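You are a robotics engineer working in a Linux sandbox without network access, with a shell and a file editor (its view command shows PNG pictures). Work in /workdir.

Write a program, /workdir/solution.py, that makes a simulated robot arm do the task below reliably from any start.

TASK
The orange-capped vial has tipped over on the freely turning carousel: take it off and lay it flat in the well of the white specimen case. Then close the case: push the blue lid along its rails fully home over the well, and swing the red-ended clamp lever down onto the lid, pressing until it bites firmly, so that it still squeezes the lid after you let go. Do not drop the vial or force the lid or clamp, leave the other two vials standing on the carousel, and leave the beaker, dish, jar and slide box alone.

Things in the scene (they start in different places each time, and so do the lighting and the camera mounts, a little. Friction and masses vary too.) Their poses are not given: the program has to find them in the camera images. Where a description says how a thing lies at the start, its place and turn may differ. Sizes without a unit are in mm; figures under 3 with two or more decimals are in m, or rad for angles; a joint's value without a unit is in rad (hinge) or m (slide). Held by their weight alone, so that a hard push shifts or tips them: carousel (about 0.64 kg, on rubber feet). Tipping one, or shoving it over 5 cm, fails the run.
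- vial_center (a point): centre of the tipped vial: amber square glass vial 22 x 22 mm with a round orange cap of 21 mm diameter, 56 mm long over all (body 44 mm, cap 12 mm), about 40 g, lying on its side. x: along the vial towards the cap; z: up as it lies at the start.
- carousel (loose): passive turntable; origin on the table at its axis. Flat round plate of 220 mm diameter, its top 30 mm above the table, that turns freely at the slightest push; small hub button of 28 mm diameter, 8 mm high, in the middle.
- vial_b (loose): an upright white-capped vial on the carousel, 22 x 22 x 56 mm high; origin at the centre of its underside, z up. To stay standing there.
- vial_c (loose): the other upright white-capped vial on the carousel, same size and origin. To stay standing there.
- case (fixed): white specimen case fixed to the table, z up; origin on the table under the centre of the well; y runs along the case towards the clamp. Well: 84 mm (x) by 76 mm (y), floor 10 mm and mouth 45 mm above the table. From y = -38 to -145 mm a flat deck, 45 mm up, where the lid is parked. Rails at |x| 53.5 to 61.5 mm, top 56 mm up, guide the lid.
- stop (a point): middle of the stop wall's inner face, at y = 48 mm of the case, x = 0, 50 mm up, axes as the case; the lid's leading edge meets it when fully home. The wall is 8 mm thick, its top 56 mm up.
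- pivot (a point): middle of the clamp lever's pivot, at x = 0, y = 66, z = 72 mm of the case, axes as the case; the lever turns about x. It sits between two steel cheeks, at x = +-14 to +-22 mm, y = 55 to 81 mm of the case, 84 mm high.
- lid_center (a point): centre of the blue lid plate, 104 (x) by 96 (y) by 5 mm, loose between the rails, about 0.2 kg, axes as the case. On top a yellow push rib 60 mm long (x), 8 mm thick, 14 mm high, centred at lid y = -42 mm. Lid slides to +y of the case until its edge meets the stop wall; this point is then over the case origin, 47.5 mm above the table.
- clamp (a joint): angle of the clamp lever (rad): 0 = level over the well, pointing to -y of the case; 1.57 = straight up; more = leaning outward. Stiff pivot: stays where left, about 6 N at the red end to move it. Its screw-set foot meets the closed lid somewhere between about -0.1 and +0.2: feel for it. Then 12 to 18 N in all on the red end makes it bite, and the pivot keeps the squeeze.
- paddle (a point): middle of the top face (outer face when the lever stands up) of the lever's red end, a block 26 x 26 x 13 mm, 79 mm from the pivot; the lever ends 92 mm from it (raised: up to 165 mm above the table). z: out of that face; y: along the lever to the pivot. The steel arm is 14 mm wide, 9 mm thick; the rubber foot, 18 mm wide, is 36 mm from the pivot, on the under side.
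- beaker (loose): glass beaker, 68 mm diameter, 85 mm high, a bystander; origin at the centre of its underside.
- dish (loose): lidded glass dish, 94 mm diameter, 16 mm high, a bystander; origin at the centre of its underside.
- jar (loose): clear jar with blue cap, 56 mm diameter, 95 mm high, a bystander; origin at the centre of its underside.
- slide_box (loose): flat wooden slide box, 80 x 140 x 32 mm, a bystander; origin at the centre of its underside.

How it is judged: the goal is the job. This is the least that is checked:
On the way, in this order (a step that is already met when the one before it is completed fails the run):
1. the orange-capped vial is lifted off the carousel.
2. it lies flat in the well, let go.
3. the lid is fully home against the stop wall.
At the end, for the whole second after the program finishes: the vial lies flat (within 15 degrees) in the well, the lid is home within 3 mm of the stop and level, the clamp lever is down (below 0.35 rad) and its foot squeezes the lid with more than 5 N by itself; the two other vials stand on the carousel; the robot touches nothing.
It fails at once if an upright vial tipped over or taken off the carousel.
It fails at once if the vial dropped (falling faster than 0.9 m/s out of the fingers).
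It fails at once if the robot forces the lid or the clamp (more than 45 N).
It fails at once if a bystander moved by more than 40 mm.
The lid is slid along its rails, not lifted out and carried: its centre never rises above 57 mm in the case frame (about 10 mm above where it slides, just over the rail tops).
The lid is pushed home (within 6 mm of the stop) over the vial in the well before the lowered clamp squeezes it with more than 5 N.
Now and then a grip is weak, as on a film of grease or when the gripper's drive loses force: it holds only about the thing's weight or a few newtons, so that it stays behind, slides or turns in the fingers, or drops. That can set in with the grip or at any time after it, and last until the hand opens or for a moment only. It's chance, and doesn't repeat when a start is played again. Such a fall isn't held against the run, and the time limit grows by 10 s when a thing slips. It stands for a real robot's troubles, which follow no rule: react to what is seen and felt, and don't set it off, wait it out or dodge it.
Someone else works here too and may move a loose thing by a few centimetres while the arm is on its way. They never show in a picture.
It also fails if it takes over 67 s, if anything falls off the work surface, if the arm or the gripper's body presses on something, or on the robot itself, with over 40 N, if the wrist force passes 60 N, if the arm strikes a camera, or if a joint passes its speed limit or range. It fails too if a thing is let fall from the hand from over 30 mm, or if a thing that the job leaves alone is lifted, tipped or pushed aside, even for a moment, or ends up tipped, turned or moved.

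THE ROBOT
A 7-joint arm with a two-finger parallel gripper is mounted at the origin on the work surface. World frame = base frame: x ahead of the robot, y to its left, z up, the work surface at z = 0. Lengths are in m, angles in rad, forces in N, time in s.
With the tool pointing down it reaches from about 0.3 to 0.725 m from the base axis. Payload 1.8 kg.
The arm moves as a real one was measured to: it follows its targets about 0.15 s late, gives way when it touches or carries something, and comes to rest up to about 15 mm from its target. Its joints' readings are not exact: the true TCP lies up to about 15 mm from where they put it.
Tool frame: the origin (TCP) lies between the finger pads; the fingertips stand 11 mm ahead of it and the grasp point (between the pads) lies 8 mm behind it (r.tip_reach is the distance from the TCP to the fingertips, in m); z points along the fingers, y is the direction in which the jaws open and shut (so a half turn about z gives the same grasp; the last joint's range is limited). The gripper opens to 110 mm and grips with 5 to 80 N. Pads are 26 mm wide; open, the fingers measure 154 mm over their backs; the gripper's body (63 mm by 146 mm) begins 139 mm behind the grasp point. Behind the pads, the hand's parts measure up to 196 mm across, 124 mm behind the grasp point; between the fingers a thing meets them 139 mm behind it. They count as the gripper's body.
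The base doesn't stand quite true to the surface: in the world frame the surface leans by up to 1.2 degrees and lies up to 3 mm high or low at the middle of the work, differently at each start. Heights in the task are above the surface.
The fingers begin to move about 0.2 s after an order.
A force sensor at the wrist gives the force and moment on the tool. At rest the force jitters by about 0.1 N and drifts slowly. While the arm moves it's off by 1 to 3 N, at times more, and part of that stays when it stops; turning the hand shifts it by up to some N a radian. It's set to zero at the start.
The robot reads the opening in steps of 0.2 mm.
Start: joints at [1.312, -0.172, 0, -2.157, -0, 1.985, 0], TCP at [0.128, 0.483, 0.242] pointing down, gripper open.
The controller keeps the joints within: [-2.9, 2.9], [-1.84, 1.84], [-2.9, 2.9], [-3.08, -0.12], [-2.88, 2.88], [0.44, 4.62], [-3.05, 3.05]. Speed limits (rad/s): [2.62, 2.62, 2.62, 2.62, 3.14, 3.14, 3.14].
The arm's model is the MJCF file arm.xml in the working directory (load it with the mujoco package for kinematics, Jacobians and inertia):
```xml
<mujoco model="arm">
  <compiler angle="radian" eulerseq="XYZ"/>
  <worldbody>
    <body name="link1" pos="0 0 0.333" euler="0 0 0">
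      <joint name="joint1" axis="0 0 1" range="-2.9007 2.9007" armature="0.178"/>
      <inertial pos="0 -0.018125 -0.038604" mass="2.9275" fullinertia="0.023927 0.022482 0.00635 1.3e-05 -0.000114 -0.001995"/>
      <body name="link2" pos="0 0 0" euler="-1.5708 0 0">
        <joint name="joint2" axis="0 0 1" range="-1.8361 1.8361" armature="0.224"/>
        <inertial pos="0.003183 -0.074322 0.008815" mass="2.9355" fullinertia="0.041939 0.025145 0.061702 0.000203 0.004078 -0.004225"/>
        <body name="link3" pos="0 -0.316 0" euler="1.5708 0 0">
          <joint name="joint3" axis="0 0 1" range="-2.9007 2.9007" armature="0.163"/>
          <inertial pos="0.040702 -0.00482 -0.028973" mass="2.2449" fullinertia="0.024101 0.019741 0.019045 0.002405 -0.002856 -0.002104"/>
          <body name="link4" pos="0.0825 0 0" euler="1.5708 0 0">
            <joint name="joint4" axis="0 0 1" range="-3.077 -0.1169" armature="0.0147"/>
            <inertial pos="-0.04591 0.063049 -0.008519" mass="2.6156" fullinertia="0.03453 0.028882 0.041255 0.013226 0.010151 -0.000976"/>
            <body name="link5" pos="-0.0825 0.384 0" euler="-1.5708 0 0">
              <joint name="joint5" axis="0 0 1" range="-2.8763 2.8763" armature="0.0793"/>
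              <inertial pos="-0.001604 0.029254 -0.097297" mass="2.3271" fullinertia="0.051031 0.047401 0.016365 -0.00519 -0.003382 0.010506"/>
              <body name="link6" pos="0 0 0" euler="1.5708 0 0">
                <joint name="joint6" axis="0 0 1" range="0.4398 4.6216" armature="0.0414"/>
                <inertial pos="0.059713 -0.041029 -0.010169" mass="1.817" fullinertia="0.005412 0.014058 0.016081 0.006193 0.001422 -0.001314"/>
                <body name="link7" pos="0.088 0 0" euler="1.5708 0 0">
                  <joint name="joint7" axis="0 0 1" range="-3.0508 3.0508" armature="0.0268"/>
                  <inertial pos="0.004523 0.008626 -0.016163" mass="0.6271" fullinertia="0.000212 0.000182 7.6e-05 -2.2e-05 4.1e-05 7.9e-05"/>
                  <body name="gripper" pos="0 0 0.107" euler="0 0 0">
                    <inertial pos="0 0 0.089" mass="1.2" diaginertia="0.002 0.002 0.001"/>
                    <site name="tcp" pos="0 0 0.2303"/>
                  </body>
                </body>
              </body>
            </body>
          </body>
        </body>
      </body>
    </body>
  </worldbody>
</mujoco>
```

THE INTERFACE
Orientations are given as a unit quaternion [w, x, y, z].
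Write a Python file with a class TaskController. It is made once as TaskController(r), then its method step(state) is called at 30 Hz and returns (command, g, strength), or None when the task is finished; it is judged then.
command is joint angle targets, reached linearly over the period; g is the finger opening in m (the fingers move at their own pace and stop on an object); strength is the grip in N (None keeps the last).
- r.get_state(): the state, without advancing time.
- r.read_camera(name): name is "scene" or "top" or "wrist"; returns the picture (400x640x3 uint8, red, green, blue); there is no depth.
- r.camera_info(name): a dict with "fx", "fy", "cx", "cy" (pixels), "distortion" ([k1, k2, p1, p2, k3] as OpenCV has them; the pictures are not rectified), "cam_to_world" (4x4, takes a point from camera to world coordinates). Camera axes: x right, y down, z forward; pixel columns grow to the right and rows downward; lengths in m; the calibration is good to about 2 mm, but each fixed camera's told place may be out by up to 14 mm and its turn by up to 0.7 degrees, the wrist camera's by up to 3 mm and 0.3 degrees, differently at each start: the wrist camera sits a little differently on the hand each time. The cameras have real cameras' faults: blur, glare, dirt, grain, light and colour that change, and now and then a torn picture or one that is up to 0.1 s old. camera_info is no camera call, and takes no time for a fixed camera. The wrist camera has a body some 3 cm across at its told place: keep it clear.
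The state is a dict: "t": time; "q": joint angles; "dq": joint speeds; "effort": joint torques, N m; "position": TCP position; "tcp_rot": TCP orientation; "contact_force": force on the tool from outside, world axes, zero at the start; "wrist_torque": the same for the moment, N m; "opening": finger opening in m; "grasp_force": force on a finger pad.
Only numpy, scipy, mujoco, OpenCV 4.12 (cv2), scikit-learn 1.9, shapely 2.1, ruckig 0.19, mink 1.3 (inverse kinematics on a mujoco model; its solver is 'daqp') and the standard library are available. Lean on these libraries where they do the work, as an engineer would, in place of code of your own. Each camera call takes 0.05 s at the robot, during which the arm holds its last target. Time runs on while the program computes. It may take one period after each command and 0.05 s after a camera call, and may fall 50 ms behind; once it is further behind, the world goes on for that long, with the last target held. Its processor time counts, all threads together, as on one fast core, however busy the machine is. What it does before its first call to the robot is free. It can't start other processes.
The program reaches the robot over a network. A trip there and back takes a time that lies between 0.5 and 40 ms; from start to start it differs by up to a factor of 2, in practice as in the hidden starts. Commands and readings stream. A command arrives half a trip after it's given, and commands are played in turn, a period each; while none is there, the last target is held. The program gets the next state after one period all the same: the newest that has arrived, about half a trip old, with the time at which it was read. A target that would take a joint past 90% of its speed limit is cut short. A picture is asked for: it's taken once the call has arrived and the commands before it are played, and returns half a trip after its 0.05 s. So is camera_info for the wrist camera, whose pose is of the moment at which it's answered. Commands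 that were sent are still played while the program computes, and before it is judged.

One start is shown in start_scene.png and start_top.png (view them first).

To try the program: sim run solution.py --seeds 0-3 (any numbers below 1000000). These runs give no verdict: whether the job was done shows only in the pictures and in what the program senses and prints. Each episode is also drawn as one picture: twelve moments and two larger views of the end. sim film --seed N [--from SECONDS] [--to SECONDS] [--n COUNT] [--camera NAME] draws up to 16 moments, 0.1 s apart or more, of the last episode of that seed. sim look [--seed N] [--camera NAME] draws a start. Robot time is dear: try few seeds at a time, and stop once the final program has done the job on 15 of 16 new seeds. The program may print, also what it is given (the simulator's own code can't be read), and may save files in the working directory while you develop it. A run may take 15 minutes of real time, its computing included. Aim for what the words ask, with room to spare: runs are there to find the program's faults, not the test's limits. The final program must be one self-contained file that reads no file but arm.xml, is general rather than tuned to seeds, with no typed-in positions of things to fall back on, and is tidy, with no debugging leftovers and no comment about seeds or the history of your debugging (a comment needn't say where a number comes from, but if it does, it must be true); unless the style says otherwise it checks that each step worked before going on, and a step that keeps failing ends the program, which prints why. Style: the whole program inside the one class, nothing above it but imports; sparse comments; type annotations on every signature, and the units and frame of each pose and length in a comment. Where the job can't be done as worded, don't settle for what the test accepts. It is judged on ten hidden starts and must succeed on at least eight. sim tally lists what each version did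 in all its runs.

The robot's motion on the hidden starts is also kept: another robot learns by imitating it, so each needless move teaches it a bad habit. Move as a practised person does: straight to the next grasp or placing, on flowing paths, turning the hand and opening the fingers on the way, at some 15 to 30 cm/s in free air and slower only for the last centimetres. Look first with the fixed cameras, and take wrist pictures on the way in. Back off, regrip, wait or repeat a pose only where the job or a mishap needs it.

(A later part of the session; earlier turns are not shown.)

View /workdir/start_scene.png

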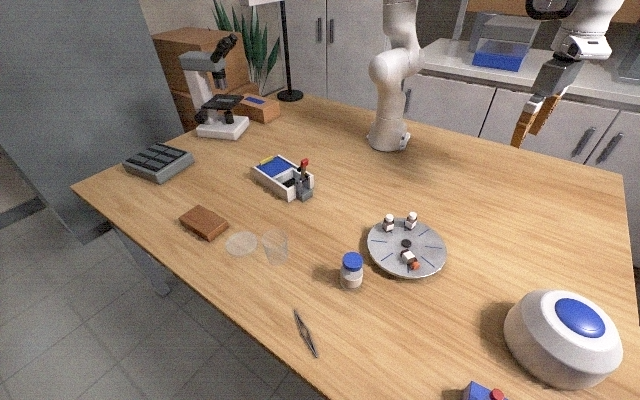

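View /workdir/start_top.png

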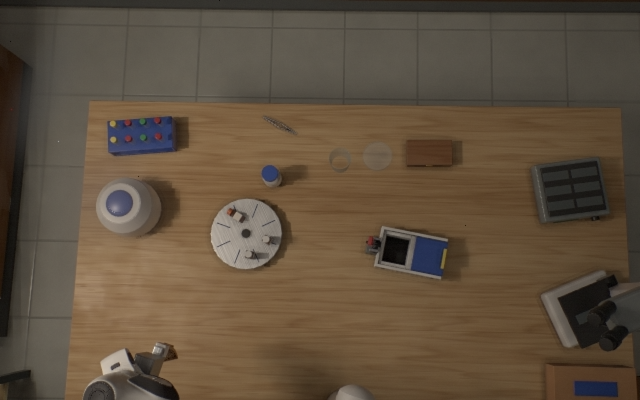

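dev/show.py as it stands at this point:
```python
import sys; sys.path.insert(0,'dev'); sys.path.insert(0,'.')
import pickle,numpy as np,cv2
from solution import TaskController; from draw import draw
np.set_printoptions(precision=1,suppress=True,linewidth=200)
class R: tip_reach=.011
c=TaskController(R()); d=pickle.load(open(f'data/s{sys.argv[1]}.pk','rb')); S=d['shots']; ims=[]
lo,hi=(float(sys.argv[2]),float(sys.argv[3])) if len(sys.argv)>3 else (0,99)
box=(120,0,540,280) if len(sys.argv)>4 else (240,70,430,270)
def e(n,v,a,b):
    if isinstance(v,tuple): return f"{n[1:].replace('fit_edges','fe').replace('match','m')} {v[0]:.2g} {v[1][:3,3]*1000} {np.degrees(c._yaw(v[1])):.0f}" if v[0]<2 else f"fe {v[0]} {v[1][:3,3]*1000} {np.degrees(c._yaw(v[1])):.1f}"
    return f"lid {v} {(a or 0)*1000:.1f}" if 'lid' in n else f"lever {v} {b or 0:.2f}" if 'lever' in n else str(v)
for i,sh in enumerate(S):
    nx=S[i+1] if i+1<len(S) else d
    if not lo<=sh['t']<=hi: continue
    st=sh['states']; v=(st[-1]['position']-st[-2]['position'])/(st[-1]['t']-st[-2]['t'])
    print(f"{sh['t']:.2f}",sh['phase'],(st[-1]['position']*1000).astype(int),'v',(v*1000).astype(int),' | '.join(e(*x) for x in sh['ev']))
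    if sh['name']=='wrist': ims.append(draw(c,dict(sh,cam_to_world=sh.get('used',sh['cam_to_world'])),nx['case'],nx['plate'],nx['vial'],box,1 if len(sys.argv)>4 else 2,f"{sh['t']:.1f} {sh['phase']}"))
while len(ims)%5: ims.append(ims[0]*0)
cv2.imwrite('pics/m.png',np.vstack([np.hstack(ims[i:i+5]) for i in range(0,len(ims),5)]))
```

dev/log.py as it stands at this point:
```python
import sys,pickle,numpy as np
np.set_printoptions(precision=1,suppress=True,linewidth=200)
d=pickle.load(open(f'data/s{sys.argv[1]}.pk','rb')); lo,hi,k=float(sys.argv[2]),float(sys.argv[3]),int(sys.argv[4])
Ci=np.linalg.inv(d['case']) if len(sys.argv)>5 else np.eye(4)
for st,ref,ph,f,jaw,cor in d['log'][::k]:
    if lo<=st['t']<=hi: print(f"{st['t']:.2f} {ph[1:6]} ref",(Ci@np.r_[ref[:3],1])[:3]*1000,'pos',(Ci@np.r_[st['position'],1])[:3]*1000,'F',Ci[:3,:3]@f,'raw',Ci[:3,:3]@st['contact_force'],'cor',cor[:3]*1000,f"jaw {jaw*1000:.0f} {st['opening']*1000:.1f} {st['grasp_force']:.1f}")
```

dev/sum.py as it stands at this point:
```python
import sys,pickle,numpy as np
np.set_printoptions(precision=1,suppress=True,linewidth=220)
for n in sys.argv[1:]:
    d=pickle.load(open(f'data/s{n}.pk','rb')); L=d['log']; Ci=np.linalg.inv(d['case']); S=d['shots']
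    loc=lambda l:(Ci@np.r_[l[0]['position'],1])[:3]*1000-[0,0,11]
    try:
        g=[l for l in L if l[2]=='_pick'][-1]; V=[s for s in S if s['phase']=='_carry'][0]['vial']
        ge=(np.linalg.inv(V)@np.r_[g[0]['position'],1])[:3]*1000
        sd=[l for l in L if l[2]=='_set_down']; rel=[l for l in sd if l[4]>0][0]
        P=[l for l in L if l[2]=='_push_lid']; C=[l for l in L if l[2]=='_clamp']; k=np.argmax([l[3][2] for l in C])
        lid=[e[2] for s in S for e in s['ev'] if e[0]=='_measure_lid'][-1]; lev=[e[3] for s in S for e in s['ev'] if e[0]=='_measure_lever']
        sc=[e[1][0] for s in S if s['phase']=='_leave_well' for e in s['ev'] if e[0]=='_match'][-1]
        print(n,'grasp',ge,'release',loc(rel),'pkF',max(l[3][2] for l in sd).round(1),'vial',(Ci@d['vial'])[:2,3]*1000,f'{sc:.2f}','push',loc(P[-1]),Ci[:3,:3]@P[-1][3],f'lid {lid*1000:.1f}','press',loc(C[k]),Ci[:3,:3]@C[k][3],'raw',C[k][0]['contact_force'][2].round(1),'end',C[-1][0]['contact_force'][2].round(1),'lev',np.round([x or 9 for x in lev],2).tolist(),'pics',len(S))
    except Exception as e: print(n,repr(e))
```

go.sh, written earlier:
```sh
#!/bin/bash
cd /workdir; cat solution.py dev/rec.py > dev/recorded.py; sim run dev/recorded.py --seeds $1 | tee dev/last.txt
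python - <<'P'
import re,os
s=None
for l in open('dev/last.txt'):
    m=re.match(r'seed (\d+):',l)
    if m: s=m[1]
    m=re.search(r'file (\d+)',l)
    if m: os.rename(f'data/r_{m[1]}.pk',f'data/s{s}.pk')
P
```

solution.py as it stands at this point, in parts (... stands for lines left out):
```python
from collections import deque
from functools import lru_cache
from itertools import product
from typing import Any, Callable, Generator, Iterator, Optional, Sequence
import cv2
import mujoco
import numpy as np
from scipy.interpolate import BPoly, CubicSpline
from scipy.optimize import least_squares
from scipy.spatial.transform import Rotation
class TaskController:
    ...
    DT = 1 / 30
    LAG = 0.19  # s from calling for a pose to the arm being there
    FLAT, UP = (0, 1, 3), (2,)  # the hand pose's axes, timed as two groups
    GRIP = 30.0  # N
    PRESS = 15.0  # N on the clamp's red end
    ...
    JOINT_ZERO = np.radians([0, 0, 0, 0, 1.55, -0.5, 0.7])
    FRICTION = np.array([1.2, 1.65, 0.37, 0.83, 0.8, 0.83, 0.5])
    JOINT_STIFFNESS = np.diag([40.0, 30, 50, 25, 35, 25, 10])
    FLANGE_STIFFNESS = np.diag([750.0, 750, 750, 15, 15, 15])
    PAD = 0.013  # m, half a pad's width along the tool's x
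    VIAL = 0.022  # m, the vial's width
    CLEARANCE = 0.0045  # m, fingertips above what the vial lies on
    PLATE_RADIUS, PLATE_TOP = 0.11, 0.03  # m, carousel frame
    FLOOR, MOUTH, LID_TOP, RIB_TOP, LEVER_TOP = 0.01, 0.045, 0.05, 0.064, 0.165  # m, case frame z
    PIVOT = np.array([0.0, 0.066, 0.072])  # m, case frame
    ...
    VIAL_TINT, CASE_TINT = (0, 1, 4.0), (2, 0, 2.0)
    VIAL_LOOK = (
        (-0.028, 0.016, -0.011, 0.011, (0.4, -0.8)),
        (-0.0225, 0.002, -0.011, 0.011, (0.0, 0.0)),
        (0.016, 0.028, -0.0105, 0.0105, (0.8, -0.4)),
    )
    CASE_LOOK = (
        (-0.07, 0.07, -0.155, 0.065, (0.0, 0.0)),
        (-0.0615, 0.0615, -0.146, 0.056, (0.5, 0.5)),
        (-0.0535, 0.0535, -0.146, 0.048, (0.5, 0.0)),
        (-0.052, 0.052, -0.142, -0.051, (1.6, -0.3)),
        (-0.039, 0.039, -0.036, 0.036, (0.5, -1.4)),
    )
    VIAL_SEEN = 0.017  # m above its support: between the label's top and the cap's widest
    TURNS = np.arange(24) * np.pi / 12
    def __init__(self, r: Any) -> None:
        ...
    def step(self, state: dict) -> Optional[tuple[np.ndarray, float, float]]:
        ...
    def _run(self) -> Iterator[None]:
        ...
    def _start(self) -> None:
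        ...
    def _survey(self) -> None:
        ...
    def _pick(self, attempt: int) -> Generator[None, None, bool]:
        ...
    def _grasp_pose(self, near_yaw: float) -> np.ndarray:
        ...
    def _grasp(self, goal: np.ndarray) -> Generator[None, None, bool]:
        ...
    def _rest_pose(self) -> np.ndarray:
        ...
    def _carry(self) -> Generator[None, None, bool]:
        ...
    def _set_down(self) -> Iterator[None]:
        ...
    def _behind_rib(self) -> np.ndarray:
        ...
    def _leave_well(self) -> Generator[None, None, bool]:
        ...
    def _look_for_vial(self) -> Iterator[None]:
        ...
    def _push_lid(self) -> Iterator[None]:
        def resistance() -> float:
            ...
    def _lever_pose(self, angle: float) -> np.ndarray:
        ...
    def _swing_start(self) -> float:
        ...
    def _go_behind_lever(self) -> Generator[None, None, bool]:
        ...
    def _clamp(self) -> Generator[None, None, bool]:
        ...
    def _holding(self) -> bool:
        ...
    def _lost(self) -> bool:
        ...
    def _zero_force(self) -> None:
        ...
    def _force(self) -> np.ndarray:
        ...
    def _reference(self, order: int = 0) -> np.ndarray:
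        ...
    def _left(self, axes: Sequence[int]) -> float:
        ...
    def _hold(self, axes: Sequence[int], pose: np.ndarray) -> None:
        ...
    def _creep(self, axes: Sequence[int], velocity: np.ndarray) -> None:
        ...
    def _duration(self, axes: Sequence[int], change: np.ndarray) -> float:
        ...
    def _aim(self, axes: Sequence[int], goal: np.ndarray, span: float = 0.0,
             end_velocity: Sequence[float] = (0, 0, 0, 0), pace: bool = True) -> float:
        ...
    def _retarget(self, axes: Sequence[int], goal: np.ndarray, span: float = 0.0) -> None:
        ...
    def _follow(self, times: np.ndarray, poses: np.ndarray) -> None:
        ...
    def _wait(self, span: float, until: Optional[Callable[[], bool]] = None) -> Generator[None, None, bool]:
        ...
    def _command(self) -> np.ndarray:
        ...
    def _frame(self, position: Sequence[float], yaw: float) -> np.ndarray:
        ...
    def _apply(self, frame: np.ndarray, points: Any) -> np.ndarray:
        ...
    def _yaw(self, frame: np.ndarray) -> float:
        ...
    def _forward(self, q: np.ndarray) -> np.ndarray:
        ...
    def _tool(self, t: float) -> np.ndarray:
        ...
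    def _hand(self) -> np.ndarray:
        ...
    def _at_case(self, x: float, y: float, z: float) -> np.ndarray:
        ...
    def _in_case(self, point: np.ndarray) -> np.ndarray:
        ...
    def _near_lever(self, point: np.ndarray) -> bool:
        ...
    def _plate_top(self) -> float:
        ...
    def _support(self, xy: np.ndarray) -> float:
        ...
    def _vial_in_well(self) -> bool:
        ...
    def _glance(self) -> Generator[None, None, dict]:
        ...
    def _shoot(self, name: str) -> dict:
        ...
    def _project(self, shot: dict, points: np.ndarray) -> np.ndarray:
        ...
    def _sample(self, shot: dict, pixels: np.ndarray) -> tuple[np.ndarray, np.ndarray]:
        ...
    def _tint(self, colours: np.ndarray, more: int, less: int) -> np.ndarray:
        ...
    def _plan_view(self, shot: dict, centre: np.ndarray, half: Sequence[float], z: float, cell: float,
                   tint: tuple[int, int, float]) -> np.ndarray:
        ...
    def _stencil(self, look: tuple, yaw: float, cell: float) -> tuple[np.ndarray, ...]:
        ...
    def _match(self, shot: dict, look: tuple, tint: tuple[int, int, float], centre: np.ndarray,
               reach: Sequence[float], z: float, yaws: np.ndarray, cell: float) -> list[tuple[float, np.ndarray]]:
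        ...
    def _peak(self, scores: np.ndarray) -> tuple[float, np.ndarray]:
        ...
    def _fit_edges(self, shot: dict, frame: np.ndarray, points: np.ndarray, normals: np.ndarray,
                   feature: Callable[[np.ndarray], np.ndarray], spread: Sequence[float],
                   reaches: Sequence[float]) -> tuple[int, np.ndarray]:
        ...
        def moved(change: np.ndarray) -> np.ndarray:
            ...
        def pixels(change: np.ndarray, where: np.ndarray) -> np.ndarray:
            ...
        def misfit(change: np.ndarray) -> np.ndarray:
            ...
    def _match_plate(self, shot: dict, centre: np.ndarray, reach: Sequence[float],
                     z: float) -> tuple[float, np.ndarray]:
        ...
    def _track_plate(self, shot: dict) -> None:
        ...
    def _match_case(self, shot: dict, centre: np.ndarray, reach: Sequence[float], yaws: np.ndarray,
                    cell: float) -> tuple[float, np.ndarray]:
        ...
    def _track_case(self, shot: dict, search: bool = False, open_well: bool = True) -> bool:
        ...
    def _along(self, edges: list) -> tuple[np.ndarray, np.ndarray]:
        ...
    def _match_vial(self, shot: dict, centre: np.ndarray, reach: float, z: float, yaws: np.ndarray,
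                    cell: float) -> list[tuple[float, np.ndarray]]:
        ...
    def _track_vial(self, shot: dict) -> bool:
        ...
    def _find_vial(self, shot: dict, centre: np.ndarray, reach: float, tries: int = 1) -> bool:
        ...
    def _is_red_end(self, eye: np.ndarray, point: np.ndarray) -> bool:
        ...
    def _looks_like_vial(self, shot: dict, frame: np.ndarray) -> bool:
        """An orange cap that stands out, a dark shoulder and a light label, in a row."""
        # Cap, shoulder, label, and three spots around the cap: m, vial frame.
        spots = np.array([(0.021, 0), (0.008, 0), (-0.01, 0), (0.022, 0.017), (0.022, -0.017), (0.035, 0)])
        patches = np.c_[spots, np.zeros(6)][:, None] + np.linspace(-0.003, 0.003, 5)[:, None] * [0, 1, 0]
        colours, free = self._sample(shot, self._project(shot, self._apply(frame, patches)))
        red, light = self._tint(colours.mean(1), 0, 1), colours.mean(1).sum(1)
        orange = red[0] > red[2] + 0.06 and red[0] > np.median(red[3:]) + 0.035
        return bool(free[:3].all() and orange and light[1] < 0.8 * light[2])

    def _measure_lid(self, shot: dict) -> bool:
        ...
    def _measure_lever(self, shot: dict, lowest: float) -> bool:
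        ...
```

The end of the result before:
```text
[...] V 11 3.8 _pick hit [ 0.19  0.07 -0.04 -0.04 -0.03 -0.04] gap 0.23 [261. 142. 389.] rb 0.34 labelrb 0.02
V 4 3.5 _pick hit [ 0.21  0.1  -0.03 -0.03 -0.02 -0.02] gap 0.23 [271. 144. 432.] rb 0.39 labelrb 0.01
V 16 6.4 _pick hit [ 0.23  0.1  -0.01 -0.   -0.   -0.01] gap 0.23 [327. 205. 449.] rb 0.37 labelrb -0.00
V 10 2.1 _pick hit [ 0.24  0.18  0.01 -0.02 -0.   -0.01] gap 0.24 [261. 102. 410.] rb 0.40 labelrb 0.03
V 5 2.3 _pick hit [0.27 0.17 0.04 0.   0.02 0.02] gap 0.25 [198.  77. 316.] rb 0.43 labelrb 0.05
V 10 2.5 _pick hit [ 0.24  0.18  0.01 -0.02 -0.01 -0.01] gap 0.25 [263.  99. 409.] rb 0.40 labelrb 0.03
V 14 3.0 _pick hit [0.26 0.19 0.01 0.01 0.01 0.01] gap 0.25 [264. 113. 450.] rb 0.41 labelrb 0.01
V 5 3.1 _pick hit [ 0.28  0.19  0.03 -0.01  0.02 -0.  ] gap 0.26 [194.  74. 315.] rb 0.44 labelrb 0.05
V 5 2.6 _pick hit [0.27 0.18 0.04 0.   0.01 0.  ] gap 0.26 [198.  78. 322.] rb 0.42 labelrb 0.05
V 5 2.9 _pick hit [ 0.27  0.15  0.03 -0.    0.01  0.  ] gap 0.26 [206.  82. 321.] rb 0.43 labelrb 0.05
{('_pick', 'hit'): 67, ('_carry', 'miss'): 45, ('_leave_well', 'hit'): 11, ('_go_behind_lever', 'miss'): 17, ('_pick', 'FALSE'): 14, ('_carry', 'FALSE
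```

```bash
cd /workdir && sed -i 's/red\[0\] > np.median(red\[3:\]) + 0.035/red[0] > red[3:].max() + 0.025/' solution.py && cat > dev/drop2.py <<'E'
_B2=TaskController
class TaskController(_B2):
    def step(s,st):
        o=super().step(st)
        if not hasattr(s,'t0'): s.t0=None
        if s.phase=='_carry' and s.t0 is None and np.linalg.norm(s._hand()[:2]-s.plate[:2,3])>.13: s.t0=st['t']; print('drop at',round(s.t0,2))
        if o is not None and s.t0 is not None and 0<=st['t']-s.t0<.2: return o[0],.028,o[2]
        return o
E
dev/go.sh 17-19 dev/drop2.py
```

```text
seed 17: ran (16.23 s, 0.43 s of it while the program computed)
  peaks : {'wrist_N': 23.2, 'joint_speed': 0.48}
    drop at 5.38
    Stopped at 14.9 s: the vial does not pass the well's mouth.
    pick 3.9, carry 5.8 FALSE, look_for_vial 6.6, pick 9.0, carry 11.0 file 1799222996912713648
seed 18: ran (16.52 s, 0.14 s of it while the program computed)
  peaks : {'wrist_N': 14.4, 'joint_speed': 0.35}
    drop at 5.02
    Done: the vial is in the well, the lid is home and the clamp is pressed down.
    pick 3.3, carry 5.3 FALSE, look_for_vial 6.0, push_lid 9.0, go_behind_lever 10.9, clamp 15.0 file 1799222996031334318
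seed 19: ran (23.28 s, 0.28 s of it while the program computed)
  peaks : {'wrist_N': 15.44, 'joint_speed': 0.64}
    drop at 5.28
    Done: the vial is in the well, the lid is home and the clamp is pressed down.
    pick 3.8, carry 5.6 FALSE, look_for_vial 6.3, pick 9.2, carry 11.7, set_down 12.8, leave_well 13.6, push_lid 15.9, go_behind_lever 17.8, clamp 21.6 file 1799223004936589147
3 run
```

```bash
cd /workdir && cat dev/last.txt | grep drawn; python dev/show.py 17 5 15; python dev/log.py 17 8.3 15 4; python dev/sum.py 17 18 19
```

View /workdir/pics/m.png

```text
seed 17 drawn, picture: /workdir/pics/film_43_17.png
seed 18 drawn, picture: /workdir/pics/film_43_18.png
seed 19 drawn, picture: /workdir/pics/film_43_19.png
5.97 _carry [570 -31 212] v [ -13 -348   -9] m 0.76 [ 568.5 -165.9   62.8] -5 | fe 130 [ 566.3 -175.9    4.5] -4.8 | fe 230 [ 566.2 -178.2    3. ] -4.8 | lid True -103.3
6.70 _look_for_vial [ 570 -125  211] v [ 1 10  0] m 0.6 [556.8 -62.7  70. ] 27 | m 0.38 [ 573.6 -108.5   30. ] 111 | m 0.39 [ 573.6 -109.9   30. ] 103 | m 0.34 [ 630.2 -158.9   70. ] -54 | m 0.38 [ 572.2 -111.5   30. ] 111 | m 0.39 [ 573.6 -110.1   30. ] 102 | m 0.29 [ 508.8 -124.5   70. ] -149
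6.94 _look_for_vial [ 570 -127  211] v [ 0 -2  0] m 0.64 [541.8  -5.7  70. ] -87 | m 0.67 [537.2  36.4  29.8] 88 | m 0.66 [535.8  36.4  29.8] 89 | True
7.64 _pick [566 -88 210] v [-33 252  -1] m 0.71 [535.8  36.4  29.8] 87 | m 0.7 [535.8  36.4  29.8] 88 | True
7.97 _pick [545  -2 211] v [-63 200 -10] m 0.73 [535.8  36.4  29.8] 88 | m 0.74 [535.8  35.   29.8] 89 | True
8.30 _pick [537  29 179] v [  -3  -13 -155] m 0.8 [535.8  38.   29.8] 89 | m 0.8 [535.8  36.6  29.8] 89 | True
8.62 _pick [537  27 115] v [  -7   28 -210] m 0.77 [535.8  39.6  29.8] 88 | m 0.79 [535.8  38.2  29.8] 89 | True
10.42 _carry [543  10 157] v [  -8 -178  282] m 0.46 [ 569.2 -148.2   62.8] -5 | fe 87 [ 568.3 -149.7    4.6] -4.7 | fe 177 [ 568.3 -151.2    3.3] -4.8 | lid True -123.3
10.78 _carry [552 -96 202] v [  39 -295   15] fe 156 [ 566.9 -169.4    5. ] -4.8 | fe 288 [ 566.7 -170.2    3.2] -4.7 | lid True -108.4
11.13 _carry [ 568 -159  197] v [ 31 -56 -25] fe 117 [ 569.2 -146.4    7.4] -4.6 | fe 210 [ 569.1 -146.8    4.5] -4.6 | lid False -108.4
11.49 _carry [ 567 -158  159] v [   0   11 -182] fe 119 [ 569.7 -144.5    8.1] -4.7 | fe 197 [ 570.2 -139.1    4.9] -4.8 | lid False -108.4
8.30 pick ref [535.7  33.  146.3] pos [534.5  35.5 178.7] F [-0.1  0.6  0.6] raw [ 0.2 -0.3  2.3] cor [ 1.8 -3.1  3. ] jaw 44 44.0 0.0
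8.43 pick ref [535.7  33.7 116.9] pos [534.3  30.4 153.5] F [-0.7 -2.1 -3.3] raw [-1.7 -2.5 -2.3] cor [ 2.  -1.3  4.1] jaw 44 44.0 0.0
8.62 pick ref [535.7  34.6  76.8] pos [534.   32.5 115.1] F [ 0.3 -0.5  1.1] raw [-0.2 -2.3  0.6] cor [ 2.3 -1.6  3.6] jaw 44 44.0 0.0
8.76 pick ref [535.7  35.3  54. ] pos [533.   34.8  85.2] F [-0.5  2.9  0.3] raw [-1.7  1.  -0.8] cor [ 2.9 -2.2  4. ] jaw 44 44.0 0.0
8.89 pick ref [535.7  36.2  38.6] pos [533.5  34.5  59.7] F [-0.2  1.9  1.1] raw [-0.8  1.1  0.1] cor [ 3.  -2.   4.8] jaw 44 44.0 0.0
9.03 pick ref [535.7  36.2  30.7] pos [535.   34.6  42.1] F [ 0.3 -0.   0.2] raw [ 0.6 -2.1 -1.2] cor [ 2.6 -1.4  4.8] jaw 44 44.0 0.0
9.16 pick ref [535.7  36.2  28.4] pos [536.4  34.6  32. ] F [0.6 0.4 0.4] raw [ 0.2 -0.8 -0.6] cor [ 2.  -1.   4.7] jaw 44 44.0 0.0
9.29 pick ref [535.7  36.2  28.3] pos [536.7  34.6  28.7] F [0.2 1.1 0.1] raw [-0.1 -0.5 -0.9] cor [ 1.5 -0.4  4.5] jaw 0 44.0 0.0
9.43 pick ref [535.7  36.2  28.3] pos [536.7  34.8  28.7] F [0.1 0.6 1.4] raw [-0.1 -0.7  0.6] cor [1.1 0.1 4.2] jaw 0 40.9 0.0
9.56 carry ref [535.7  36.2  28.3] pos [536.7  35.4  28.7] F [0.1 0.5 1.9] raw [ 0.1 -0.9  0.7] cor [0.7 0.3 4. ] jaw 0 19.5 30.0
9.69 carry ref [535.7  36.2  32.5] pos [536.6  35.8  28.7] F [0.1 0.7 1.6] raw [ 0.  -0.7  0.7] cor [0.4 0.4 3.9] jaw 0 19.5 30.0
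9.82 carry ref [535.7  36.2  48.2] pos [537.1  36.   30. ] F [0.2 0.5 0.1] raw [ 0.2 -1.  -0.9] cor [-0.   0.4  3.8] jaw 0 19.5 30.0
9.96 carry ref [535.7  36.2  76.3] pos [537.5  36.1  38.2] F [ 0.6  0.1 -0.7] raw [ 0.2 -1.8 -1.9] cor [-0.4  0.4  4.7] jaw 0 19.5 30.0
10.09 carry ref [536.4  31.7 112.3] pos [539.6  36.3  61.1] F [-0.2  2.2 -1.8] raw [ 0.2  0.3 -2.9] cor [-1.5  0.3  5.1] jaw 0 19.5 30.0
10.22 carry ref [538.7  14.6 148.7] pos [541.3  35.8  98.5] F [-0.1  1.8  0.7] raw [-0.   0.5 -0.1] cor [-2.6 -0.2  3.4] jaw 0 19.5 30.0
10.42 carry ref [545.4 -33.1 186.9] pos [540.   16.1 156.7] F [-1.8  2.2  2.6] raw [-2.8  1.7  0.4] cor [-1.3 -0.7  0.7] jaw 0 19.5 30.0
10.55 carry ref [551.5 -75.5 198.9] pos [541.6 -20.5 186.4] F [-0.3  0.   3.2] raw [-0.3 -0.7  2.3] cor [-0.1  1.2 -0.1] jaw 0 19.5 30.0
10.68 carry ref [ 559.5 -120.5  201. ] pos [546.9 -61.8 199.3] F [-0.3  0.7  1.5] raw [-0.9 -0.8  0.5] cor [0.2 2.3 0.8] jaw 0 19.5 30.0
10.88 carry ref [ 565.  -144.7  200.5] pos [ 555.8 -117.   201. ] F [-0.2 -0.5  1. ] raw [-0.6 -1.6  0.1] cor [ 1.1 -0.6  2.3] jaw 0 19.5 30.0
11.01 carry ref [ 567.5 -153.4  195.5] pos [ 562.1 -141.3  199.3] F [0.4 0.8 1.1] raw [ 0.4 -0.6  0.1] cor [0.3 2.9 3.1] jaw 0 19.5 30.0
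11.20 carry ref [ 568.  -154.7  175.4] pos [ 567.4 -153.2  193.4] F [0.9 0.5 0.9] raw [ 0.4 -0.5 -0.9] cor [-0.2  1.5  3.4] jaw 0 19.5 30.0
11.33 carry ref [ 568.3 -153.   152.5] pos [ 566.3 -152.7  182.8] F [1.  0.5 1.5] raw [ 0.6 -1.1  1. ] cor [0.6 0.5 2.9] jaw 0 19.5 30.0
11.53 set_d ref [ 568.4 -152.4  113.4] pos [ 566.2 -151.5  151.1] F [-0.6  1.   1.6] raw [-0.4 -0.1  1.5] cor [0.9 0.6 3.2] jaw 0 19.5 30.0
11.66 set_d ref [ 569.3 -146.4   86. ] pos [ 567.2 -154.6  123.8] F [-1.7 -5.5  2.5] raw [-1.  -4.9  0.8] cor [0.8 2.  6.3] jaw 0 19.5 30.0
11.79 set_d ref [ 569.9 -142.3   62.8] pos [ 566.4 -149.9   95.7] F [ 0.3  0.4 -1.3] raw [ 0.7 -1.1 -0.6] cor [1.5 1.4 3.8] jaw 0 19.5 30.0
11.93 set_d ref [ 569.9 -142.3   73.1] pos [ 568.5 -148.1   72.1] F [-1.3 -4.7  9.7] raw [-2.6 -6.5 11.2] cor [1.3 4.  3.3] jaw 0 19.7 30.0
12.06 set_d ref [ 569.9 -142.3   76.7] pos [ 570.4 -149.8   66.2] F [-1.5 -6.3  5.7] raw [-2.4 -5.8  3.7] cor [ 0.6  6.8 -3.9] jaw 0 19.7 30.0
12.19 set_d ref [ 569.9 -142.3   82. ] pos [ 571.5 -148.2   71.7] F [ 0.4 -3.6 -1.1] raw [ 0.6 -1.6 -0.3] cor [-0.1  7.4  2.7] jaw 0 19.7 30.0
12.32 set_d ref [ 569.9 -142.3   82.1] pos [ 570.5 -147.5   75.4] F [ 0.2 -7.3 -5.7] raw [-0.2 -8.7 -4.7] cor [0.  8.6 5.1] jaw 0 19.7 30.0
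12.46 set_d ref [ 569.9 -142.2   82.1] pos [ 570.9 -148.1   76.9] F [-0.7 -8.  -5.5] raw [-0.6 -9.  -4.9] cor [-0.5 11.1  7.2] jaw 0 19.7 30.0
12.59 set_d ref [ 570.3 -136.9   82.1] pos [ 571.1 -148.    77.2] F [-1.8 -8.4 -5.8] raw [ -2.4 -10.   -5.3] cor [-1.  13.2  8.9] jaw 0 19.7 30.0
12.72 set_d ref [ 570.6 -133.3   82.1] pos [ 571.  -147.4   79.4] F [ -0.6 -12.9  -6.4] raw [ -0.6 -14.4  -5.9] cor [-1.2 15.6  9. ] jaw 0 19.7 30.0
12.86 set_d ref [ 570.6 -133.3   82.1] pos [ 571.1 -146.8   81.7] F [ -1.3 -15.3  -6.4] raw [ -1.1 -16.5  -6. ] cor [-1.2 21.6  8.4] jaw 0 19.7 30.0
12.99 set_d ref [ 570.6 -133.3   79.1] pos [ 571.2 -146.5   81.8] F [ 0.2 -3.1  0.4] raw [ -1.  -19.6  -5.2] cor [-1.5 26.9  8.6] jaw 0 19.7 30.0
13.12 set_d ref [ 570.6 -133.3   75.1] pos [ 571.2 -146.2   81.6] F [ 0.7 -6.3  2.9] raw [ -0.3 -22.5  -2.3] cor [-1.6 30.2  8.1] jaw 0 19.7 30.0
13.26 set_d ref [ 570.6 -133.3   84.3] pos [ 570.6 -145.7   80.4] F [ 1.  -7.8  2.6] raw [  0.1 -23.7  -4.2] cor [-1.5 29.9  6.1] jaw 0 19.7 30.0
13.39 set_d ref [ 570.6 -133.3   90.8] pos [ 570.4 -145.2   81.6] F [ 0.8 -6.  -0.2] raw [ -0.2 -21.8  -5.8] cor [-1.4 29.7  7.6] jaw 0 19.7 30.0
13.53 set_d ref [ 570.6 -133.3   91.4] pos [ 570.1 -143.4   87.2] F [ 0.6 -3.5  1.7] raw [ -0.4 -19.2  -3.3] cor [-1.2 29.   8. ] jaw 0 19.7 30.0
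13.66 set_d ref [ 570.6 -133.3   91.4] pos [ 571.  -140.9   94.9] F [-1.4 -1.2  5.9] raw [ -2.4 -16.4   0.7] cor [-1.5 28.   5.6] jaw 0 19.7 30.0
13.79 set_d ref [ 570.2 -138.5   91.4] pos [ 571.4 -140.2   96.5] F [-0.5 -1.   6.7] raw [ -1.1 -17.    1.2] cor [-1.9 27.8  3.1] jaw 0 19.7 30.0
13.93 set_d ref [ 569.3 -149.7   91.4] pos [ 571.2 -140.7   96.3] F [1.5 3.  6.6] raw [  0.9 -12.1   1.5] cor [-2.  27.4  2.1] jaw 0 19.7 30.0
14.06 set_d ref [ 569.1 -151.3   91.4] pos [ 570.3 -141.7   95.1] F [1.3 9.  6.5] raw [ 0.  -6.4  0.3] cor [-2.2 23.2  1.7] jaw 0 19.7 30.0
14.19 set_d ref [ 569.1 -151.3   91.4] pos [ 568.6 -142.4   93.4] F [ 1.3 10.7  5.9] raw [ 0.3 -5.2  0.1] cor [-1.7 18.2  1.5] jaw 0 19.7 30.0
14.32 set_d ref [ 569.1 -151.3   87.4] pos [ 567.8 -142.7   92.8] F [-0.2  3.  -0.6] raw [ 0.2 -3.2  0.1] cor [-1.  15.1  1.2] jaw 0 19.7 30.0
14.46 set_d ref [ 569.1 -151.3   83.4] pos [ 566.3 -143.1   89.7] F [-0.2  4.1 -0.4] raw [ 0.8 -1.8 -0.1] cor [ 0.3 12.7  1.3] jaw 0 19.7 30.0
14.59 set_d ref [ 569.1 -151.3   79.4] pos [ 566.5 -143.5   84.1] F [-0.1  4.7 -0.9] raw [ 0.1 -1.1 -0.3] cor [ 1.  10.6  2. ] jaw 0 19.7 30.0
14.72 set_d ref [ 569.1 -151.3   75.4] pos [ 566.7 -143.9   79.2] F [-0.7  5.5  1.5] raw [-0.6 -0.3  3.1] cor [1.7 8.5 2.9] jaw 0 19.7 30.0
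14.86 set_d ref [ 569.1 -151.3   71.4] pos [ 566.9 -144.9   78.7] F [-0.2  5.9  1.6] raw [ 0.2 -0.2  2.3] cor [2.2 7.  1.5] jaw 0 19.7 30.0
17 IndexError('list index out of range')
18 IndexError('list index out of range')
19 grasp [-163.8 -226.4  -26.1] release [-0.2  1.2 18.6] pkF 4.2 vial [0.6 3.3] 0.74 push [ -0.8 -58.4  53.1] [-1.2 -7.1  1.1] lid -3.4 press [ 2.1 -3.7 78.9] [-1.9 -3.2 14.9] raw 15.1 end 0.6 lev [1.85, 0.01] pics 17
```

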